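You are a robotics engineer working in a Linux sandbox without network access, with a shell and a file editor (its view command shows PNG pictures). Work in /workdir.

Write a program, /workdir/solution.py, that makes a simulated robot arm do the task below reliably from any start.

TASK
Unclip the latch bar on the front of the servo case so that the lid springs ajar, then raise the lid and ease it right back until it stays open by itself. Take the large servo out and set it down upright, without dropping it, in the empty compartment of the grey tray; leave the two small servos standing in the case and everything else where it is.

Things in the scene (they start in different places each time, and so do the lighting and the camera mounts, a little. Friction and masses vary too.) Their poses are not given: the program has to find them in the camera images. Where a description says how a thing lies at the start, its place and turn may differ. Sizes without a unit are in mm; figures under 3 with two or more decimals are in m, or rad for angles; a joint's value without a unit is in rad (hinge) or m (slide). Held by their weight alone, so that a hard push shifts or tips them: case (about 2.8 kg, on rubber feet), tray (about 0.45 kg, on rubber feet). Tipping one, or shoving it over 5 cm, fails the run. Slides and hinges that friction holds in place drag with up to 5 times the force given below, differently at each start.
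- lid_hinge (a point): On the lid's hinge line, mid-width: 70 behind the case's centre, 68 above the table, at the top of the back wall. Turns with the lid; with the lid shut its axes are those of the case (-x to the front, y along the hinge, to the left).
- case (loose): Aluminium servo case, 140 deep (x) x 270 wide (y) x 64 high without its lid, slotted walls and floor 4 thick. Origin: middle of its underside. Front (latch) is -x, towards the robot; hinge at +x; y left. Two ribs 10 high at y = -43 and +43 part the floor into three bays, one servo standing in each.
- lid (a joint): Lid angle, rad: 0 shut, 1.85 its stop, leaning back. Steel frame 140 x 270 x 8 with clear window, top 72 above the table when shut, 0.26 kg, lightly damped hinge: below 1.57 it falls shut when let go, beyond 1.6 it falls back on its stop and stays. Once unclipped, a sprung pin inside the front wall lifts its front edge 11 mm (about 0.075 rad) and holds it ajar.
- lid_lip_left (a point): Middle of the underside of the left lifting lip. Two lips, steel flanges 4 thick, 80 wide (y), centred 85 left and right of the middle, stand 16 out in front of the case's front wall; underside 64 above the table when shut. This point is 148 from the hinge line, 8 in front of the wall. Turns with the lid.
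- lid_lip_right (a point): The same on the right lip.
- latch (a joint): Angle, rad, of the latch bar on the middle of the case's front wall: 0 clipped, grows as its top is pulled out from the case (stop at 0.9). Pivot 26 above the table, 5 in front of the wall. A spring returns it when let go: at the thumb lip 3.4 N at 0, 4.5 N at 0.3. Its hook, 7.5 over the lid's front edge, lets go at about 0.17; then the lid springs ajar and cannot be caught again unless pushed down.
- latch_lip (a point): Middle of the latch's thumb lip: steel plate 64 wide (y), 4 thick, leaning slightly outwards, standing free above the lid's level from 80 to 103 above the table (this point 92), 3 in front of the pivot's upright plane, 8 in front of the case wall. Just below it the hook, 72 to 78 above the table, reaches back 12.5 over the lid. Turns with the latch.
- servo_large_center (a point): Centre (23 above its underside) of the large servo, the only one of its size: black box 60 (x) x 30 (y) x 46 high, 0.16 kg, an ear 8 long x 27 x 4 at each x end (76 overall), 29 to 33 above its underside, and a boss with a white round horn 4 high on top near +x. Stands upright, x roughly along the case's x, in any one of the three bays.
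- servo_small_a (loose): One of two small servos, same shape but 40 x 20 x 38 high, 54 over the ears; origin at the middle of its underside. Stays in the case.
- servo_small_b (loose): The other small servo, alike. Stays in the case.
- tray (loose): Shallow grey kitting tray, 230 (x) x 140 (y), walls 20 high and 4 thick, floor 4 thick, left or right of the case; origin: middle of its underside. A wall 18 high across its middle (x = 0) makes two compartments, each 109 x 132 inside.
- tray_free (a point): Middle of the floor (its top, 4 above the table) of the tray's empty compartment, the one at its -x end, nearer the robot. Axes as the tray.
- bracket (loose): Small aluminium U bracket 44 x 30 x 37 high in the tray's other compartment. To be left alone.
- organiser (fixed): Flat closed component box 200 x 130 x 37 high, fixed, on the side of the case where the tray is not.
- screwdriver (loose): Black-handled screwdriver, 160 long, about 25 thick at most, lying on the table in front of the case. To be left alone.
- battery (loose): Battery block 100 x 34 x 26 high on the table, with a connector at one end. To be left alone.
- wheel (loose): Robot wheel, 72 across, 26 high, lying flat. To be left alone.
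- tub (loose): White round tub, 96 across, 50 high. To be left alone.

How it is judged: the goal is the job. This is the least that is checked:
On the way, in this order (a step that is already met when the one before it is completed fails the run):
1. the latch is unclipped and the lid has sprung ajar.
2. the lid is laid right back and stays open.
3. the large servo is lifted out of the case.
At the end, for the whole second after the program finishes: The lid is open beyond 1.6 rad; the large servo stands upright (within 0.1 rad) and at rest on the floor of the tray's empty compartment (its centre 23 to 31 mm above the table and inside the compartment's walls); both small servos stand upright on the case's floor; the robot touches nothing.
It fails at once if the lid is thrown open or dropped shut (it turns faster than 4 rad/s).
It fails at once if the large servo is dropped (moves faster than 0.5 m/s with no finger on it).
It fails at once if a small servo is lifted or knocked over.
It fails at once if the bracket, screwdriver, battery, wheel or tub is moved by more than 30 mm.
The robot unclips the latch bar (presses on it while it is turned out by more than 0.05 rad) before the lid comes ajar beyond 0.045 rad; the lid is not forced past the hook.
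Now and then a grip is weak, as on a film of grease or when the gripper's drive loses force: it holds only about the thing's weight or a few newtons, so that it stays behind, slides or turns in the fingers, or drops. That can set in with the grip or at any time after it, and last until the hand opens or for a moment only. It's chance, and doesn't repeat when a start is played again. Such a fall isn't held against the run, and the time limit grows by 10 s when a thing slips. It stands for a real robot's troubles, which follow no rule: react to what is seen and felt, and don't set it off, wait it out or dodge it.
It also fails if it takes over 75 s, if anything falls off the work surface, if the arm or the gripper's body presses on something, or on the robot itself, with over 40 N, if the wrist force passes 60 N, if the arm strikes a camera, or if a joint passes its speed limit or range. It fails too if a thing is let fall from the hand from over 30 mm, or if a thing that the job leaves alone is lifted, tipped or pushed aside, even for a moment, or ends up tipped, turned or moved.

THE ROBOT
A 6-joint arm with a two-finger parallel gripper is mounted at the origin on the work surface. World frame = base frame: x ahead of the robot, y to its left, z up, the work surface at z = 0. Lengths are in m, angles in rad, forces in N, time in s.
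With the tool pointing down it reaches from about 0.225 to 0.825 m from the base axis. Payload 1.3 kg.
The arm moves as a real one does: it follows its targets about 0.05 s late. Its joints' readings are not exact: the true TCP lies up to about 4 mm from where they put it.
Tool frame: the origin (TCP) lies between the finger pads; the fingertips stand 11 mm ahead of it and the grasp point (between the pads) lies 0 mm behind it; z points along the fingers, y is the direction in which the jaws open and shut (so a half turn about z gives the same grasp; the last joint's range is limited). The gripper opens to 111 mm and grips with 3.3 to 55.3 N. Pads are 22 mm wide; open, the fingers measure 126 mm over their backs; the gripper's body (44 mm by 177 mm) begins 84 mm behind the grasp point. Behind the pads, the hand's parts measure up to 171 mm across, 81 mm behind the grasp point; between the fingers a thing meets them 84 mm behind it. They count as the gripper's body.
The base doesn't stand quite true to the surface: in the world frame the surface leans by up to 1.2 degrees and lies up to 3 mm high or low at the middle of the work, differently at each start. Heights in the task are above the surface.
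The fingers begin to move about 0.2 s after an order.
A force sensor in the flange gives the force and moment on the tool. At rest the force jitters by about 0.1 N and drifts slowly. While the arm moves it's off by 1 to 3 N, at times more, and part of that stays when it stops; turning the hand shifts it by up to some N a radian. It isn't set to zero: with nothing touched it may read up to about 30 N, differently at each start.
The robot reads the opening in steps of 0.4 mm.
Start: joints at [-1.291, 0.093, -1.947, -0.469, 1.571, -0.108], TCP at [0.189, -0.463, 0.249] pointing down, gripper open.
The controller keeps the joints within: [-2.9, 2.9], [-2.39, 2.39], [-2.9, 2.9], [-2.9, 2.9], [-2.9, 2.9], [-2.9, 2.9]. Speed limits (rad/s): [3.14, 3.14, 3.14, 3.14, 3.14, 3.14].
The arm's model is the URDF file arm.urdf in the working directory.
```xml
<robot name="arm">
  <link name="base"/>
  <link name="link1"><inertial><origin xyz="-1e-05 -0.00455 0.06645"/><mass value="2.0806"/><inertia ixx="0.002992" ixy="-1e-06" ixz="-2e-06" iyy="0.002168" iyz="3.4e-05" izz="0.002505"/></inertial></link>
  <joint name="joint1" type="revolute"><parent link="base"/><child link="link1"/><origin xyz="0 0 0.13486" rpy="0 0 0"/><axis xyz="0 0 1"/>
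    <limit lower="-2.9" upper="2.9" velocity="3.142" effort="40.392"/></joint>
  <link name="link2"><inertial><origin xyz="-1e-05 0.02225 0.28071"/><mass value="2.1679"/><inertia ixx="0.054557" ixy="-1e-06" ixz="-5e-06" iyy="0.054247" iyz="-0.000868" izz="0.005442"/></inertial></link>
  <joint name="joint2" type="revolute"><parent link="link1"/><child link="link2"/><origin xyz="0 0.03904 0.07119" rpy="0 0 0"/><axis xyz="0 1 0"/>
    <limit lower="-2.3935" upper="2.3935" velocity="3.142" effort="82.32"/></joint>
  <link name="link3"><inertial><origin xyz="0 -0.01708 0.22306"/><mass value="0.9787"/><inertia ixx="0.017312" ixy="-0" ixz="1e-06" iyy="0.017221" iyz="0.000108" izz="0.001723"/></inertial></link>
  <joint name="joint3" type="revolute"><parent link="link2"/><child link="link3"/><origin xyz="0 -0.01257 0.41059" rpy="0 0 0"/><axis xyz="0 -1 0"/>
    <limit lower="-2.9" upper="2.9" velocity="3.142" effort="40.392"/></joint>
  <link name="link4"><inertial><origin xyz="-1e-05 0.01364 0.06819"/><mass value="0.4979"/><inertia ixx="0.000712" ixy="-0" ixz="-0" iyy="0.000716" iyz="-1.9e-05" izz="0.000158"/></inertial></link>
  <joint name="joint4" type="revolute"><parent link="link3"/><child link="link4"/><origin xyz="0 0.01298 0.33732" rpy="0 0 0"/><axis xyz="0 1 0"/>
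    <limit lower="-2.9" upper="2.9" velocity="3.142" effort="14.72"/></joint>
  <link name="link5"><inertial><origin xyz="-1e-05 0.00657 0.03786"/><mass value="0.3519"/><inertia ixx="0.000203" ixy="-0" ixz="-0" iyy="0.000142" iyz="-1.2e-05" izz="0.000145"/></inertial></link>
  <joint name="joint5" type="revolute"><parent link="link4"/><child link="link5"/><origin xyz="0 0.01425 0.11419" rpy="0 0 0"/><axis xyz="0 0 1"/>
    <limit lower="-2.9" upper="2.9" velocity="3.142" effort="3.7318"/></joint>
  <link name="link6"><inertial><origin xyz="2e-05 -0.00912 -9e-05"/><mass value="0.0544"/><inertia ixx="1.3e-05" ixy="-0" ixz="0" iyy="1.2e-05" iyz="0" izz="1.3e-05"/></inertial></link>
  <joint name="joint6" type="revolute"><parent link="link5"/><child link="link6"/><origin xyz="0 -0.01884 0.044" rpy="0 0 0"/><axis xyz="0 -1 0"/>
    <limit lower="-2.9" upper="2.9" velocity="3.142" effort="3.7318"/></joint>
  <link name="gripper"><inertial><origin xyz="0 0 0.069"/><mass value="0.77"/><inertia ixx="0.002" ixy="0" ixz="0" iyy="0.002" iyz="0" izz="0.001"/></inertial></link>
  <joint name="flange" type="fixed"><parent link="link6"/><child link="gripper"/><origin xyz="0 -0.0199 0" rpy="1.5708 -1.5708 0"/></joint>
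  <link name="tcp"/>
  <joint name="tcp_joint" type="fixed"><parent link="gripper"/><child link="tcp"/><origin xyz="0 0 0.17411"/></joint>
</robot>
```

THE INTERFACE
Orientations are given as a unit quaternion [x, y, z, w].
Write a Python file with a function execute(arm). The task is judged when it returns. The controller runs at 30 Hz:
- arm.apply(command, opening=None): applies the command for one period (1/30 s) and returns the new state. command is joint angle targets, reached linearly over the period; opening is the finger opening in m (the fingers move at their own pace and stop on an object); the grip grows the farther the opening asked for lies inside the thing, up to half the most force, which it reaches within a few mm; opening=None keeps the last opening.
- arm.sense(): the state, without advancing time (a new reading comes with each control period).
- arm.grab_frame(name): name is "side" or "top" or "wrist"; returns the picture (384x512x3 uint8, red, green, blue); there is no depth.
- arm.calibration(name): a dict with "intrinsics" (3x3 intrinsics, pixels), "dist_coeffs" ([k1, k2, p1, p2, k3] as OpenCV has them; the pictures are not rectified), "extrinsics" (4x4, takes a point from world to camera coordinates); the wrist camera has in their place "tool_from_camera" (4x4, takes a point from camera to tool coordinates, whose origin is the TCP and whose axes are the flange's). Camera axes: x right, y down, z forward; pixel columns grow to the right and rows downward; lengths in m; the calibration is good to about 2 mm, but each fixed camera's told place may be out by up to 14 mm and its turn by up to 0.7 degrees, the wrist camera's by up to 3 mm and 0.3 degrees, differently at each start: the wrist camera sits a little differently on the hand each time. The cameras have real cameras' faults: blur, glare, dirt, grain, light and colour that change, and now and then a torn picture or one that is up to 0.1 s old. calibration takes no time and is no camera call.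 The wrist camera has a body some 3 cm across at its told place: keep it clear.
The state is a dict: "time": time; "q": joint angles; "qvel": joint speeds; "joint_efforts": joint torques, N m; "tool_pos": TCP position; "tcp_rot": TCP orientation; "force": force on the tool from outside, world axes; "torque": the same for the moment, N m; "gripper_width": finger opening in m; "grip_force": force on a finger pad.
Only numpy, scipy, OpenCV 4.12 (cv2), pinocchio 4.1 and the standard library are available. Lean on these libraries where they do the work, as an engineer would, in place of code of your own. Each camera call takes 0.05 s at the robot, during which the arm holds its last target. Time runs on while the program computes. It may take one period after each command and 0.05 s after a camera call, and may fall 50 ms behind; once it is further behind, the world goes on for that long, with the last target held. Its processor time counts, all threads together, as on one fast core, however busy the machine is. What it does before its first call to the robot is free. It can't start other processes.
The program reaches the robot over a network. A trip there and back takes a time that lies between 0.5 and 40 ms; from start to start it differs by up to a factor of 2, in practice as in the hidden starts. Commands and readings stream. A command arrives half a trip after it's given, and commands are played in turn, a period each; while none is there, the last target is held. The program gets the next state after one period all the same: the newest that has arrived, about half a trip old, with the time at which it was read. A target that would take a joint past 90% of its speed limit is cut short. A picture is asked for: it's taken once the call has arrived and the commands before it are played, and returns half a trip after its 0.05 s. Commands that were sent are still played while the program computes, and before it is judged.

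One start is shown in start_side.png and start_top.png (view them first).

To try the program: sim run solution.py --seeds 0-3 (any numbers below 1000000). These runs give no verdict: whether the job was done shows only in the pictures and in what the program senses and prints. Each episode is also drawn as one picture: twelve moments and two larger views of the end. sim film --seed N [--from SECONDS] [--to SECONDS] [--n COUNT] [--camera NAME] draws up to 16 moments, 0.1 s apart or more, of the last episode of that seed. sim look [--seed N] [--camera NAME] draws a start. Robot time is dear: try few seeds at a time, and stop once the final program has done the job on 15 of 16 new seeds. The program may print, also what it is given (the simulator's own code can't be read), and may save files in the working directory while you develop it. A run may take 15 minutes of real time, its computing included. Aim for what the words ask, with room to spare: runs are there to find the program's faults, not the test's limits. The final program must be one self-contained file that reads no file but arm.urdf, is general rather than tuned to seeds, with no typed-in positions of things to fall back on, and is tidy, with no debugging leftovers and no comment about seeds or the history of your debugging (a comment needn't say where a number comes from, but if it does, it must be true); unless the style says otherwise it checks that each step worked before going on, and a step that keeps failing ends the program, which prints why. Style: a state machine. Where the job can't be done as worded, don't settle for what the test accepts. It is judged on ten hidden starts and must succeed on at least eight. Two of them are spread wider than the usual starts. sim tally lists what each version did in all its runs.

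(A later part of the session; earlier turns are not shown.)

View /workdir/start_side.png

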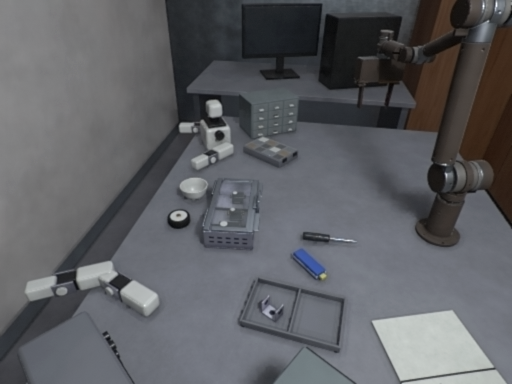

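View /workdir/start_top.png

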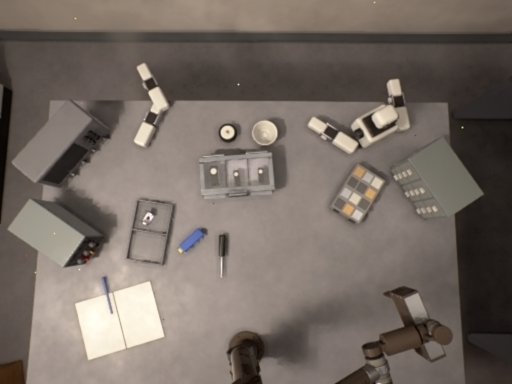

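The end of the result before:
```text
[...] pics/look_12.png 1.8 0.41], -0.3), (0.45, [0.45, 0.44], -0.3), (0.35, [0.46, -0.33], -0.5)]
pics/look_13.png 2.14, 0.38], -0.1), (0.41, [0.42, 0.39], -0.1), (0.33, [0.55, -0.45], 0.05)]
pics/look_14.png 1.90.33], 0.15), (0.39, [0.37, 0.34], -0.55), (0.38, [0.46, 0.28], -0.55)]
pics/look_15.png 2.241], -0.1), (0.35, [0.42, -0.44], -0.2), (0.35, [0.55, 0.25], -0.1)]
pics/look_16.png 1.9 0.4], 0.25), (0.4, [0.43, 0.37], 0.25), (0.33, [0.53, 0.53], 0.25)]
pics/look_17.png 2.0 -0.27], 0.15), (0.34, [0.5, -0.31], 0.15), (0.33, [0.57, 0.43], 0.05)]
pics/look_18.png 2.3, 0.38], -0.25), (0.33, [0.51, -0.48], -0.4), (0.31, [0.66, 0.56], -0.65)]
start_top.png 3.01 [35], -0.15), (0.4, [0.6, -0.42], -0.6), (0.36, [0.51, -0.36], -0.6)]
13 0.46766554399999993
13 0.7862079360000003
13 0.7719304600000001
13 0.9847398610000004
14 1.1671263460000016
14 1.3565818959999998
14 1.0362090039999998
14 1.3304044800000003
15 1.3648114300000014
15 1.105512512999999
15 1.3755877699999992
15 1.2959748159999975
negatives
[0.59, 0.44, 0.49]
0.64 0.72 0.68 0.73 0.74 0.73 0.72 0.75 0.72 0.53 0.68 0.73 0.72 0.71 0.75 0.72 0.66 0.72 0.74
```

```bash
cd /workdir; sim run solution.py --seeds 100-107 | grep -v -E " s  (locate|survey_|feel_h|unclip|raise_lid|check_lid|aim|lift|carry|set_down)"
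```

```text
seed 100: ran (47.26 s, 1.27 s of it while the program computed)
  peaks (forces smoothed over 0.04 s; joint_speed as a share of its limit): {'wrist_N': 12.1, 'joint_speed': 0.62}
  printed:
             tray at [ 0.602  0.269 -0.007], match 0.69
             case at [ 0.641 -0.072  0.002], match 0.67
             lid at 0.077 rad
             lid at 1.84 rad
     31.8 s  grasp
     44.8 s  check_servo
             servo [ 1. -8.] mm from the compartment's middle
    Done: the lid is open and the large servo stands in the tray.
seed 101: ran (45.41 s, 1.21 s of it while the program computed)
  peaks (forces smoothed over 0.04 s; joint_speed as a share of its limit): {'wrist_N': 10.84, 'joint_speed': 0.63}
  printed:
             tray at [ 0.443 -0.47  -0.008], match 0.75
             case at [0.541 0.021 0.   ], match 0.67
             lid at 0.081 rad
             lid at 1.81 rad
     29.4 s  grasp
     42.7 s  check_servo
             servo [-1.  9.] mm from the compartment's middle
    Done: the lid is open and the large servo stands in the tray.
seed 102: ran (42.79 s, 1.42 s of it while the program computed)
  peaks (forces smoothed over 0.04 s; joint_speed as a share of its limit): {'wrist_N': 12.11, 'joint_speed': 0.62}
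  printed:
             tray at [ 0.583 -0.289 -0.014], match 0.64
             case at [ 0.54   0.023 -0.   ], match 0.65
             lid at 0.073 rad
             lid at 1.80 rad
     28.9 s  grasp
     40.4 s  check_servo
             servo [1. 9.] mm from the compartment's middle
    Done: the lid is open and the large servo stands in the tray.
seed 103: ran (46.88 s, 1.66 s of it while the program computed)
  peaks (forces smoothed over 0.04 s; joint_speed as a share of its limit): {'wrist_N': 11.62, 'joint_speed': 0.64}
  printed:
             tray at [ 0.477  0.351 -0.004], match 0.72
             case at [ 0.514  0.076 -0.001], match 0.61
             lid at 0.080 rad
             lid at 1.84 rad
     31.7 s  grasp
     44.3 s  check_servo
             servo [  2. -11.] mm from the compartment's middle
    Done: the lid is open and the large servo stands in the tray.
seed 104: ran (47.73 s, 1.21 s of it while the program computed)
  peaks (forces smoothed over 0.04 s; joint_speed as a share of its limit): {'wrist_N': 9.18, 'joint_speed': 0.64}
  printed:
             tray at [ 0.464  0.352 -0.001], match 0.75
             case at [0.619 0.085 0.004], match 0.63
             lid at 0.078 rad
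             lid at 1.80 rad
     31.6 s  grasp
     44.9 s  check_servo
             servo [ 2. -9.] mm from the compartment's middle
    Done: the lid is open and the large servo stands in the tray.
seed 105: ran (46.03 s, 1.08 s of it while the program computed)
  peaks (forces smoothed over 0.04 s; joint_speed as a share of its limit): {'wrist_N': 9.88, 'joint_speed': 0.62}
  printed:
             tray at [ 0.447 -0.288 -0.003], match 0.71
             case at [0.623 0.138 0.007], match 0.65
             lid at 0.075 rad
             lid at 1.80 rad
     30.0 s  grasp
     43.5 s  check_servo
             servo [2. 6.] mm from the compartment's middle
    Done: the lid is open and the large servo stands in the tray.
seed 106: ran (46.85 s, 1.56 s of it while the program computed)
  peaks (forces smoothed over 0.04 s; joint_speed as a share of its limit): {'wrist_N': 11.6, 'joint_speed': 0.63}
  printed:
             tray at [0.52  0.372 0.002], match 0.74
             case at [ 0.595 -0.049  0.004], match 0.65
             lid at 0.076 rad
             lid at 1.81 rad
     31.5 s  grasp
     44.1 s  check_servo
             servo [  2. -10.] mm from the compartment's middle
    Done: the lid is open and the large servo stands in the tray.
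seed 107: ran (44.2 s, 1.12 s of it while the program computed)
  peaks (forces smoothed over 0.04 s; joint_speed as a share of its limit): {'wrist_N': 10.9, 'joint_speed': 0.62}
  printed:
             tray at [ 0.544 -0.439 -0.005], match 0.70
             case at [ 0.585 -0.068  0.002], match 0.69
             lid at 0.076 rad
             lid at 1.80 rad
     30.0 s  grasp
     41.7 s  check_servo
             servo [-1.  7.] mm from the compartment's middle
    Done: the lid is open and the large servo stands in the tray.
seed 100 drawn, picture: /workdir/pics/film_34_100.png
seed 101 drawn, picture: /workdir/pics/film_34_101.png
seed 102 drawn, picture: /workdir/pics/film_34_102.png
seed 103 drawn, picture: /workdir/pics/film_34_103.png
seed 104 drawn, picture: /workdir/pics/film_34_104.png
seed 105 drawn, picture: /workdir/pics/film_34_105.png
seed 106 drawn, picture: /workdir/pics/film_34_106.png
seed 107 drawn, picture: /workdir/pics/film_34_107.png
8 run
```

```bash
cd /workdir; cat > dev/ends.py <<'E'
import sys,glob,cv2,numpy as np
I=[]
for s in range(int(sys.argv[1]),int(sys.argv[2])+1):
    im=cv2.imread(sorted(glob.glob(f'pics/film_*_{s}.png'))[-1]);a=im[720:970,150:450];b=cv2.resize(im[790:990,720:1100],None,fx=1.6,fy=1.6,interpolation=2);a=cv2.resize(a,(384,320));I.append(np.hstack([a,b]))
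cv2.imwrite('pics/m.png',np.vstack([np.hstack(I[i:i+2]) for i in range(0,len(I),2)]))
E
python dev/ends.py 100 107; sim film --seed 103 --from 13 --to 29 --n 16 --camera side
```

View /workdir/pics/m.png

View /workdir/pics/part_2_103.png

```text
picture: /workdir/pics/part_2_103.png
```

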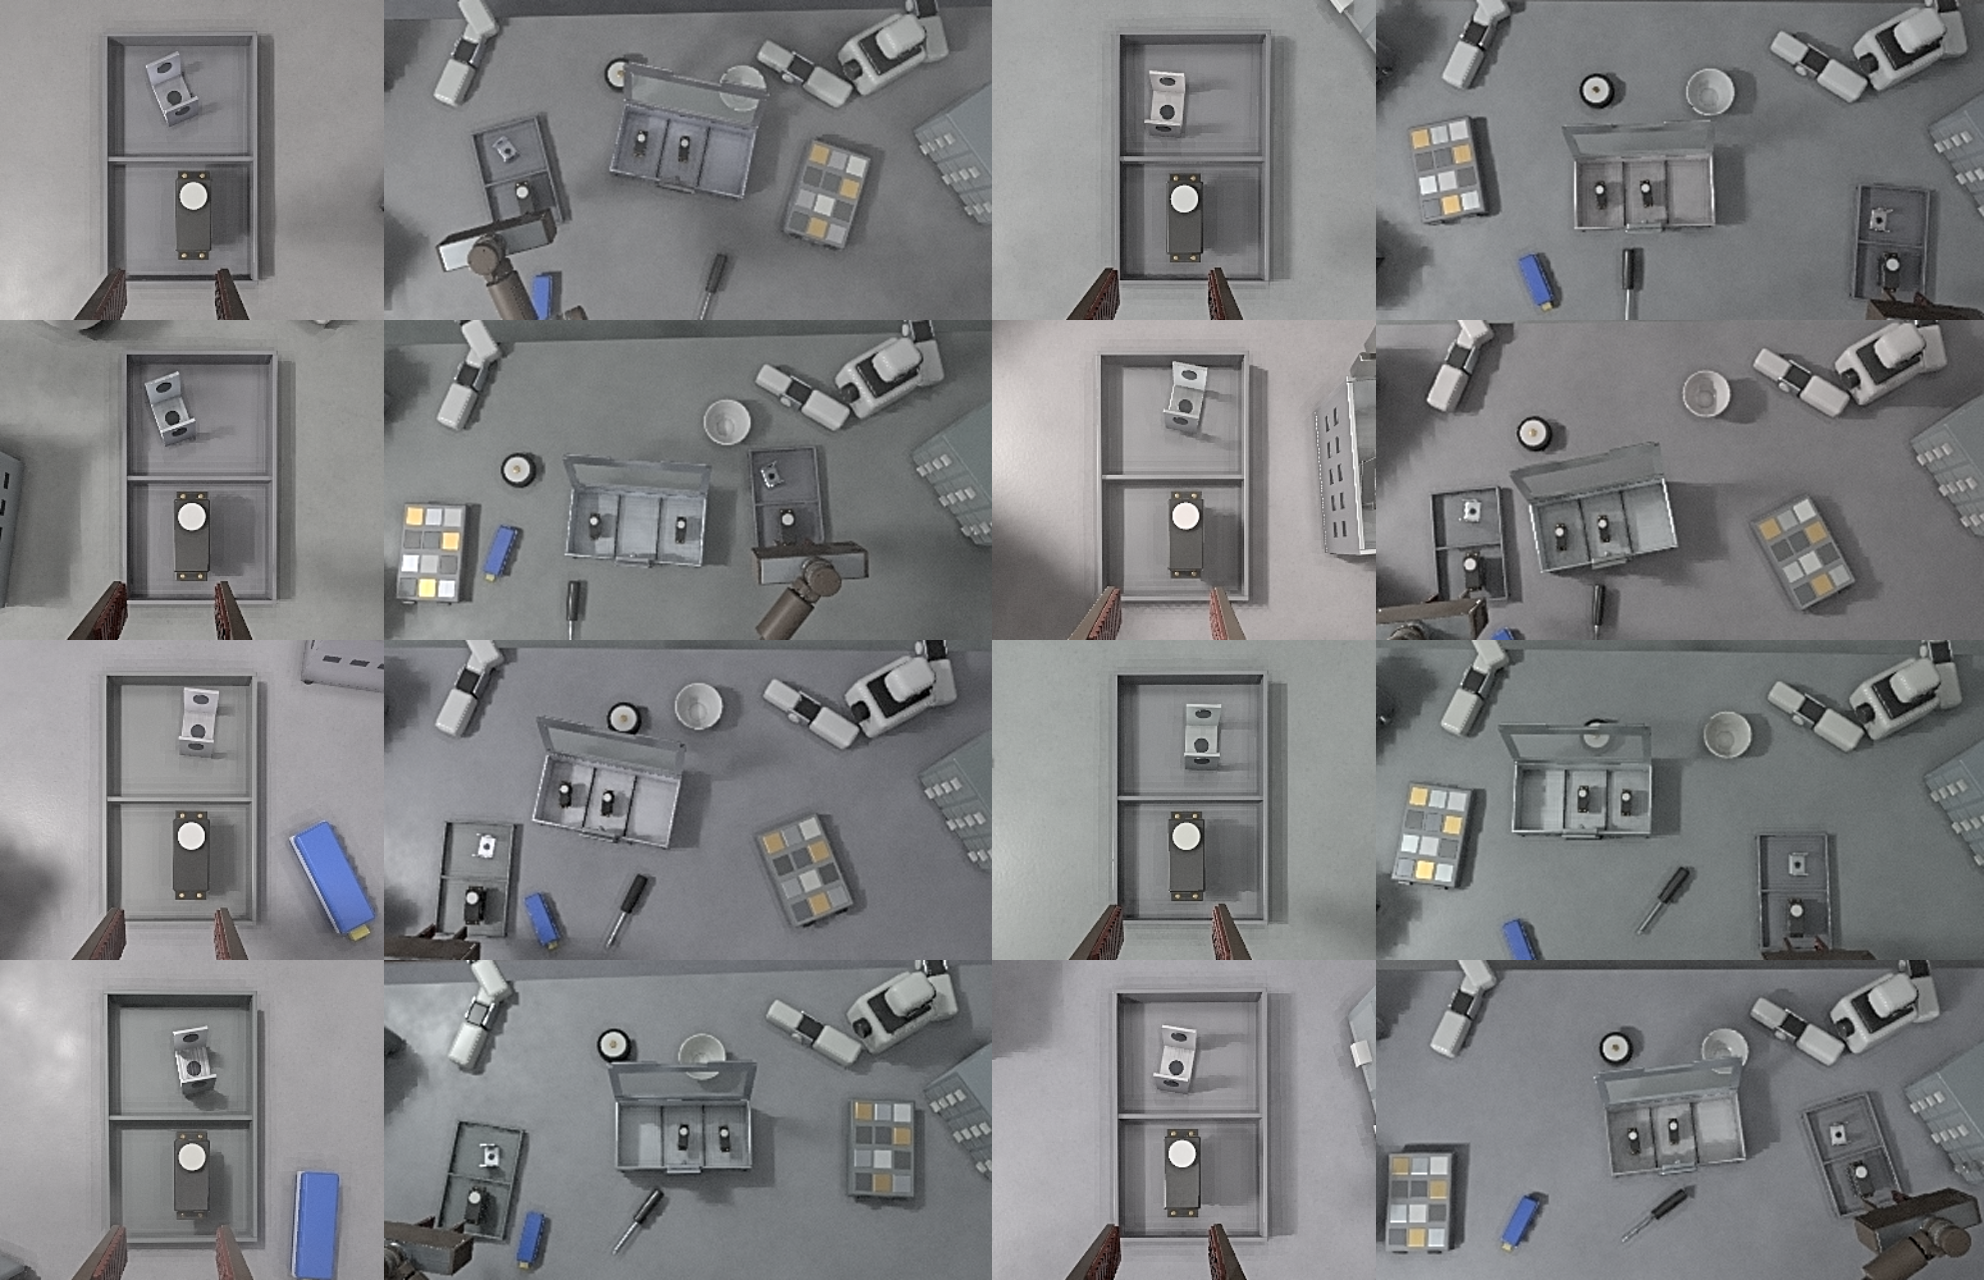

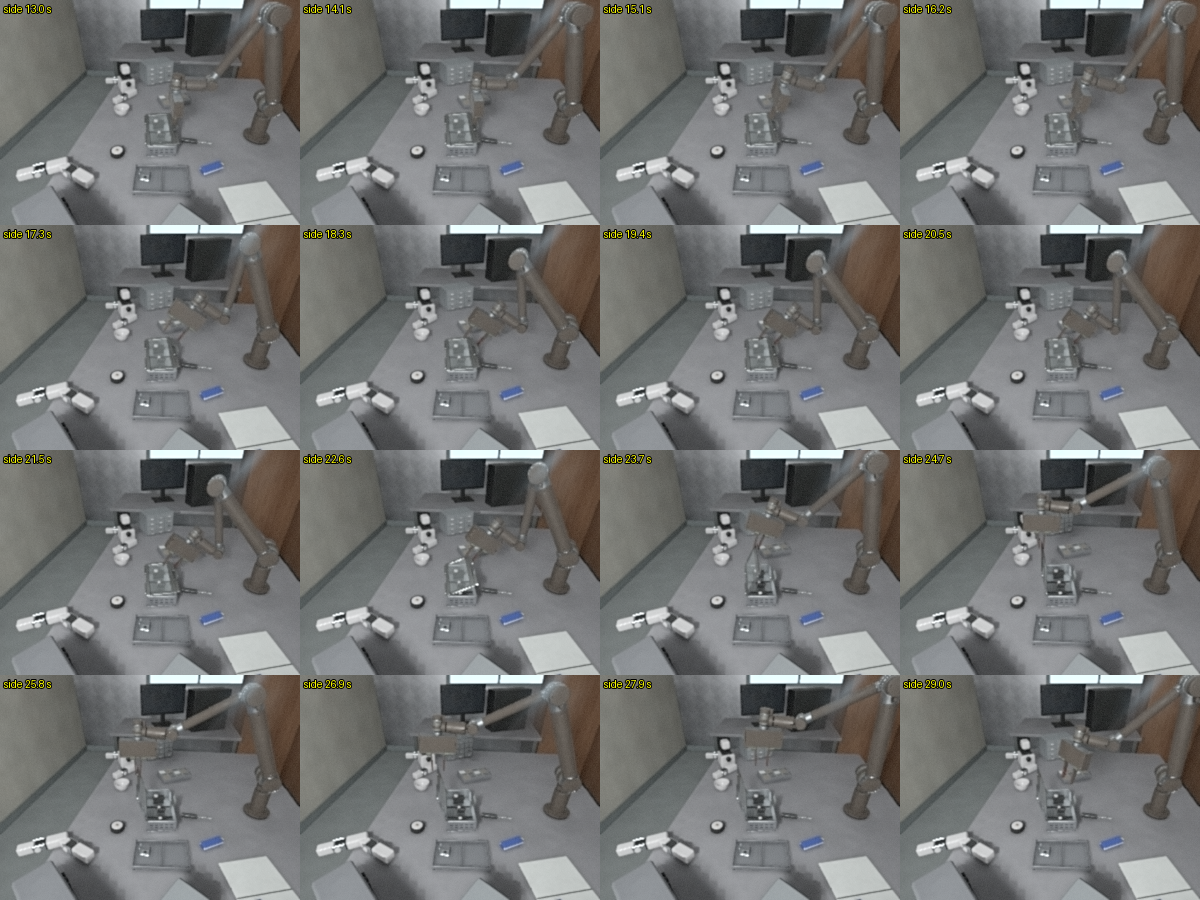

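```bash
cd /workdir; sim run solution.py --seeds 108-115 | grep -v -E " s  (locate|survey_|feel_h|unclip|raise_lid|check_lid|aim|lift|carry|set_down)"; python dev/ends.py 108 115; sim tally
```

View /workdir/pics/m.png

```text
seed 108: ran (46.34 s, 1.46 s of it while the program computed)
  peaks (forces smoothed over 0.04 s; joint_speed as a share of its limit): {'wrist_N': 12.3, 'joint_speed': 0.62}
  printed:
             tray at [ 0.475 -0.418 -0.008], match 0.69
             case at [ 0.52  -0.013  0.002], match 0.68
             lid at 0.074 rad
             lid at 1.81 rad
     30.3 s  grasp
     43.8 s  check_servo
             servo [-1.  9.] mm from the compartment's middle
    Done: the lid is open and the large servo stands in the tray.
seed 109: ran (45.16 s, 1.65 s of it while the program computed)
  peaks (forces smoothed over 0.04 s; joint_speed as a share of its limit): {'wrist_N': 9.57, 'joint_speed': 0.62}
  printed:
             tray at [ 0.577  0.375 -0.008], match 0.72
             case at [0.554 0.109 0.004], match 0.69
             lid at 0.074 rad
             lid at 1.83 rad
     30.9 s  grasp
     42.6 s  check_servo
             servo [  1. -11.] mm from the compartment's middle
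    Done: the lid is open and the large servo stands in the tray.
seed 110: ran (48.33 s, 2.33 s of it while the program computed)
  peaks (forces smoothed over 0.04 s; joint_speed as a share of its limit): {'wrist_N': 8.56, 'joint_speed': 0.63}
  printed:
             tray at [ 0.557  0.348 -0.002], match 0.75
             case at [0.642 0.111 0.008], match 0.63
             lid at 0.060 rad
             lid at 1.79 rad
     33.0 s  grasp
     45.6 s  check_servo
             servo [ 2. -9.] mm from the compartment's middle
    Done: the lid is open and the large servo stands in the tray.
seed 111: ran (48.33 s, 1.82 s of it while the program computed)
  peaks (forces smoothed over 0.04 s; joint_speed as a share of its limit): {'wrist_N': 9.52, 'joint_speed': 0.65}
  printed:
             tray at [ 0.429  0.394 -0.006], match 0.66
             case at [ 0.614 -0.117  0.007], match 0.64
             lid at 0.082 rad
             lid at 1.80 rad
     32.2 s  grasp
     45.8 s  check_servo
             servo [  2. -11.] mm from the compartment's middle
    Done: the lid is open and the large servo stands in the tray.
seed 112: ran (44.73 s, 1.21 s of it while the program computed)
  peaks (forces smoothed over 0.04 s; joint_speed as a share of its limit): {'wrist_N': 10.18, 'joint_speed': 0.63}
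  printed:
             tray at [ 0.512  0.293 -0.009], match 0.71
             case at [0.581 0.022 0.002], match 0.64
             lid at 0.079 rad
             lid at 1.80 rad
     29.8 s  grasp
     42.1 s  check_servo
             servo [  1. -11.] mm from the compartment's middle
    Done: the lid is open and the large servo stands in the tray.
seed 113: ran (45.2 s, 1.88 s of it while the program computed)
  peaks (forces smoothed over 0.04 s; joint_speed as a share of its limit): {'wrist_N': 11.0, 'joint_speed': 0.62}
  printed:
             tray at [ 0.547 -0.365 -0.006], match 0.72
             case at [0.56  0.022 0.008], match 0.62
             lid at 0.076 rad
             lid at 1.85 rad
     30.6 s  grasp
     42.6 s  check_servo
             servo [2. 8.] mm from the compartment's middle
    Done: the lid is open and the large servo stands in the tray.
seed 114: ran (55.72 s, 2.02 s of it while the program computed)
  peaks (forces smoothed over 0.04 s; joint_speed as a share of its limit): {'wrist_N': 9.84, 'joint_speed': 0.64}
  printed:
             tray at [ 0.447  0.372 -0.01 ], match 0.67
             case at [ 0.565 -0.117  0.   ], match 0.69
             lid at 0.071 rad
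             lid at 1.82 rad
     32.6 s  grasp
             failed: no firm grip on the servo
     39.1 s  grasp
     53.1 s  check_servo
             servo [ 2. -9.] mm from the compartment's middle
    Done: the lid is open and the large servo stands in the tray.
seed 115: ran (43.48 s, 1.53 s of it while the program computed)
  peaks (forces smoothed over 0.04 s; joint_speed as a share of its limit): {'wrist_N': 10.6, 'joint_speed': 0.62}
  printed:
             tray at [ 0.464 -0.29  -0.01 ], match 0.76
             case at [ 0.596  0.017 -0.001], match 0.65
             lid at 0.073 rad
             lid at 1.81 rad
     28.8 s  grasp
     41.0 s  check_servo
             servo [1. 9.] mm from the compartment's middle
    Done: the lid is open and the large servo stands in the tray.
seed 108 drawn, picture: /workdir/pics/film_42_108.png
seed 109 drawn, picture: /workdir/pics/film_42_109.png
seed 110 drawn, picture: /workdir/pics/film_42_110.png
seed 111 drawn, picture: /workdir/pics/film_42_111.png
seed 112 drawn, picture: /workdir/pics/film_42_112.png
seed 113 drawn, picture: /workdir/pics/film_42_113.png
seed 114 drawn, picture: /workdir/pics/film_42_114.png
seed 115 drawn, picture: /workdir/pics/film_42_115.png
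8 run
version 1, dev/p0.py: 1 runs, on seeds 0; peak wrist force 2 N, highest fall 0 mm, largest shift of a thing to be left alone 0 mm
version 2, dev/p1.py: 2 runs, on seeds 0-1; peak wrist force 29 N, highest fall 0 mm, largest shift of a thing to be left alone 0 mm
version 3, dev/run.py: 1 runs, on seeds 2; peak wrist force 10 N, highest fall 0 mm, largest shift of a thing to be left alone 0 mm
version 4, dev/run.py: 4 runs, on seeds 3-6; peak wrist force 10 N, highest fall 0 mm, largest shift of a thing to be left alone 7 mm
version 5, dev/run.py: 6 runs, on seeds 7-12; peak wrist force 10 N, highest fall 0 mm, largest shift of a thing to be left alone 0 mm
version 6, dev/drop.py: 4 runs, on seeds 7-10; peak wrist force 12 N, highest fall 64 mm, largest shift of a thing to be left alone 0 mm
version 7, dev/drop.py: 4 runs, on seeds 13-16; peak wrist force 23 N, highest fall 45 mm, largest shift of a thing to be left alone 0 mm
version 8, dev/drop.py: 4 runs, on seeds 7,9-10,13; peak wrist force 32 N, highest fall 58 mm, largest shift of a thing to be left alone 0 mm
version 9, solution.py as it stands: 16 runs, on seeds 100-115; peak wrist force 12 N, highest fall 0 mm, largest shift of a thing to be left alone 0 mm
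```

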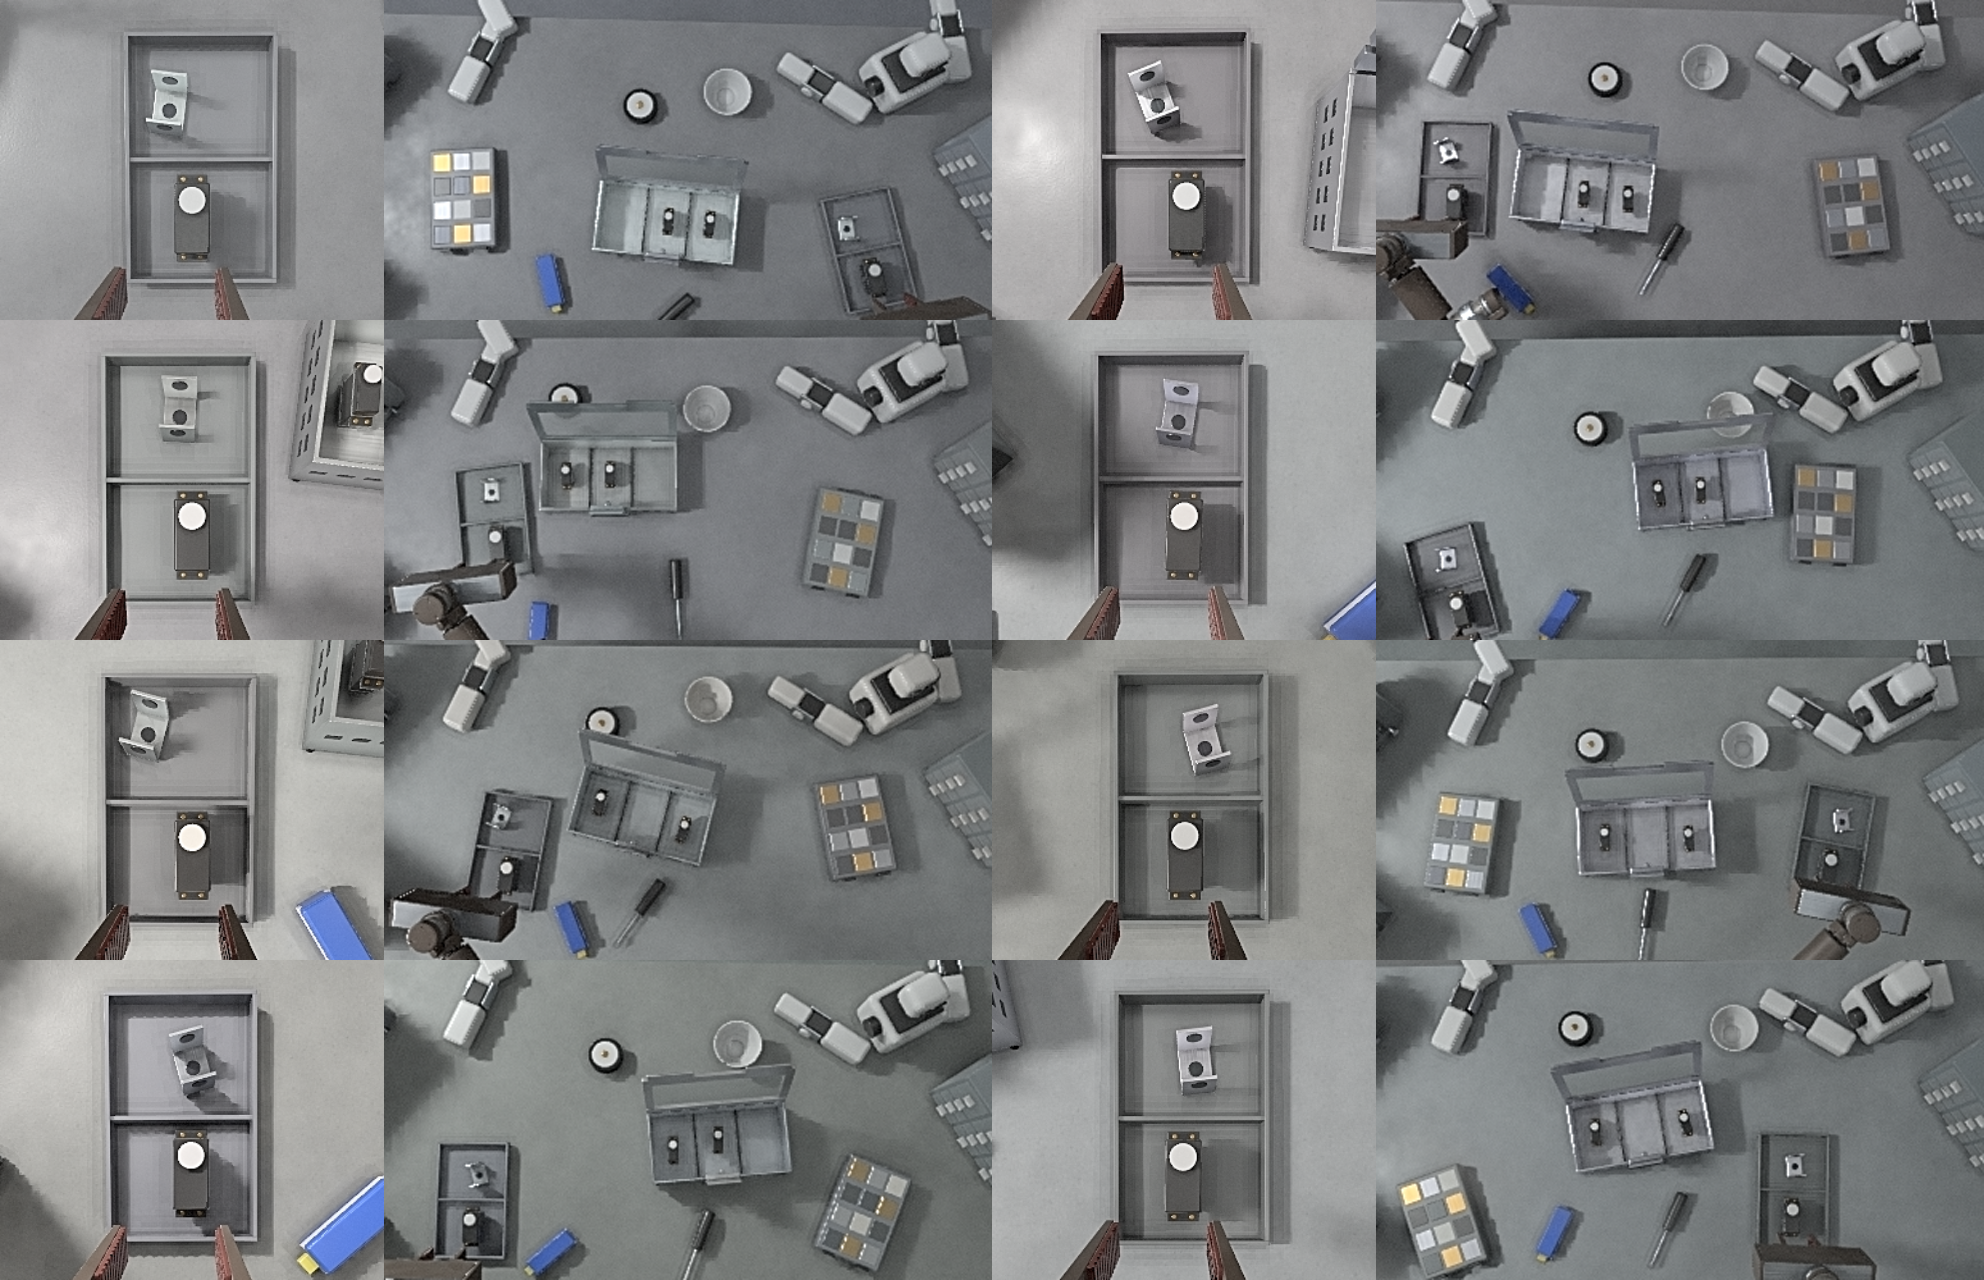

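```bash
cd /workdir; grep -n -i -E "print\(|seed|open\(|debug|todo" solution.py; wc -l solution.py; python -m pyflakes solution.py 2>&1 | head -3; rm -rf __pycache__ data; sim tally | tail -1
```

```text
665:            print(f"{self.robot.state['time']:5.1f} s  {state.__name__}")
671:                    print(f"Giving up: {state.__name__} keeps failing: {failure}.")
673:                print(f"         failed: {failure}")
675:        print("Done: the lid is open and the large servo stands in the tray.")
732:        print(f"         tray at {np.round(self.tray[:3, 3], 3)}, match {score:.2f}")
743:        print(f"         case at {np.round(self.case[:3, 3], 3)}, match {support:.2f}")
784:        print(f"         lid at {angle:.3f} rad")
851:        print(f"         lid at {angle:.2f} rad")
1012:        print(f"         servo {np.round(offset / MM)} mm from the compartment's middle")
1017 solution.py
version 9, solution.py as it stands: 16 runs, on seeds 100-115; peak wrist force 12 N, highest fall 0 mm, largest shift of a thing to be left alone 0 mm
```

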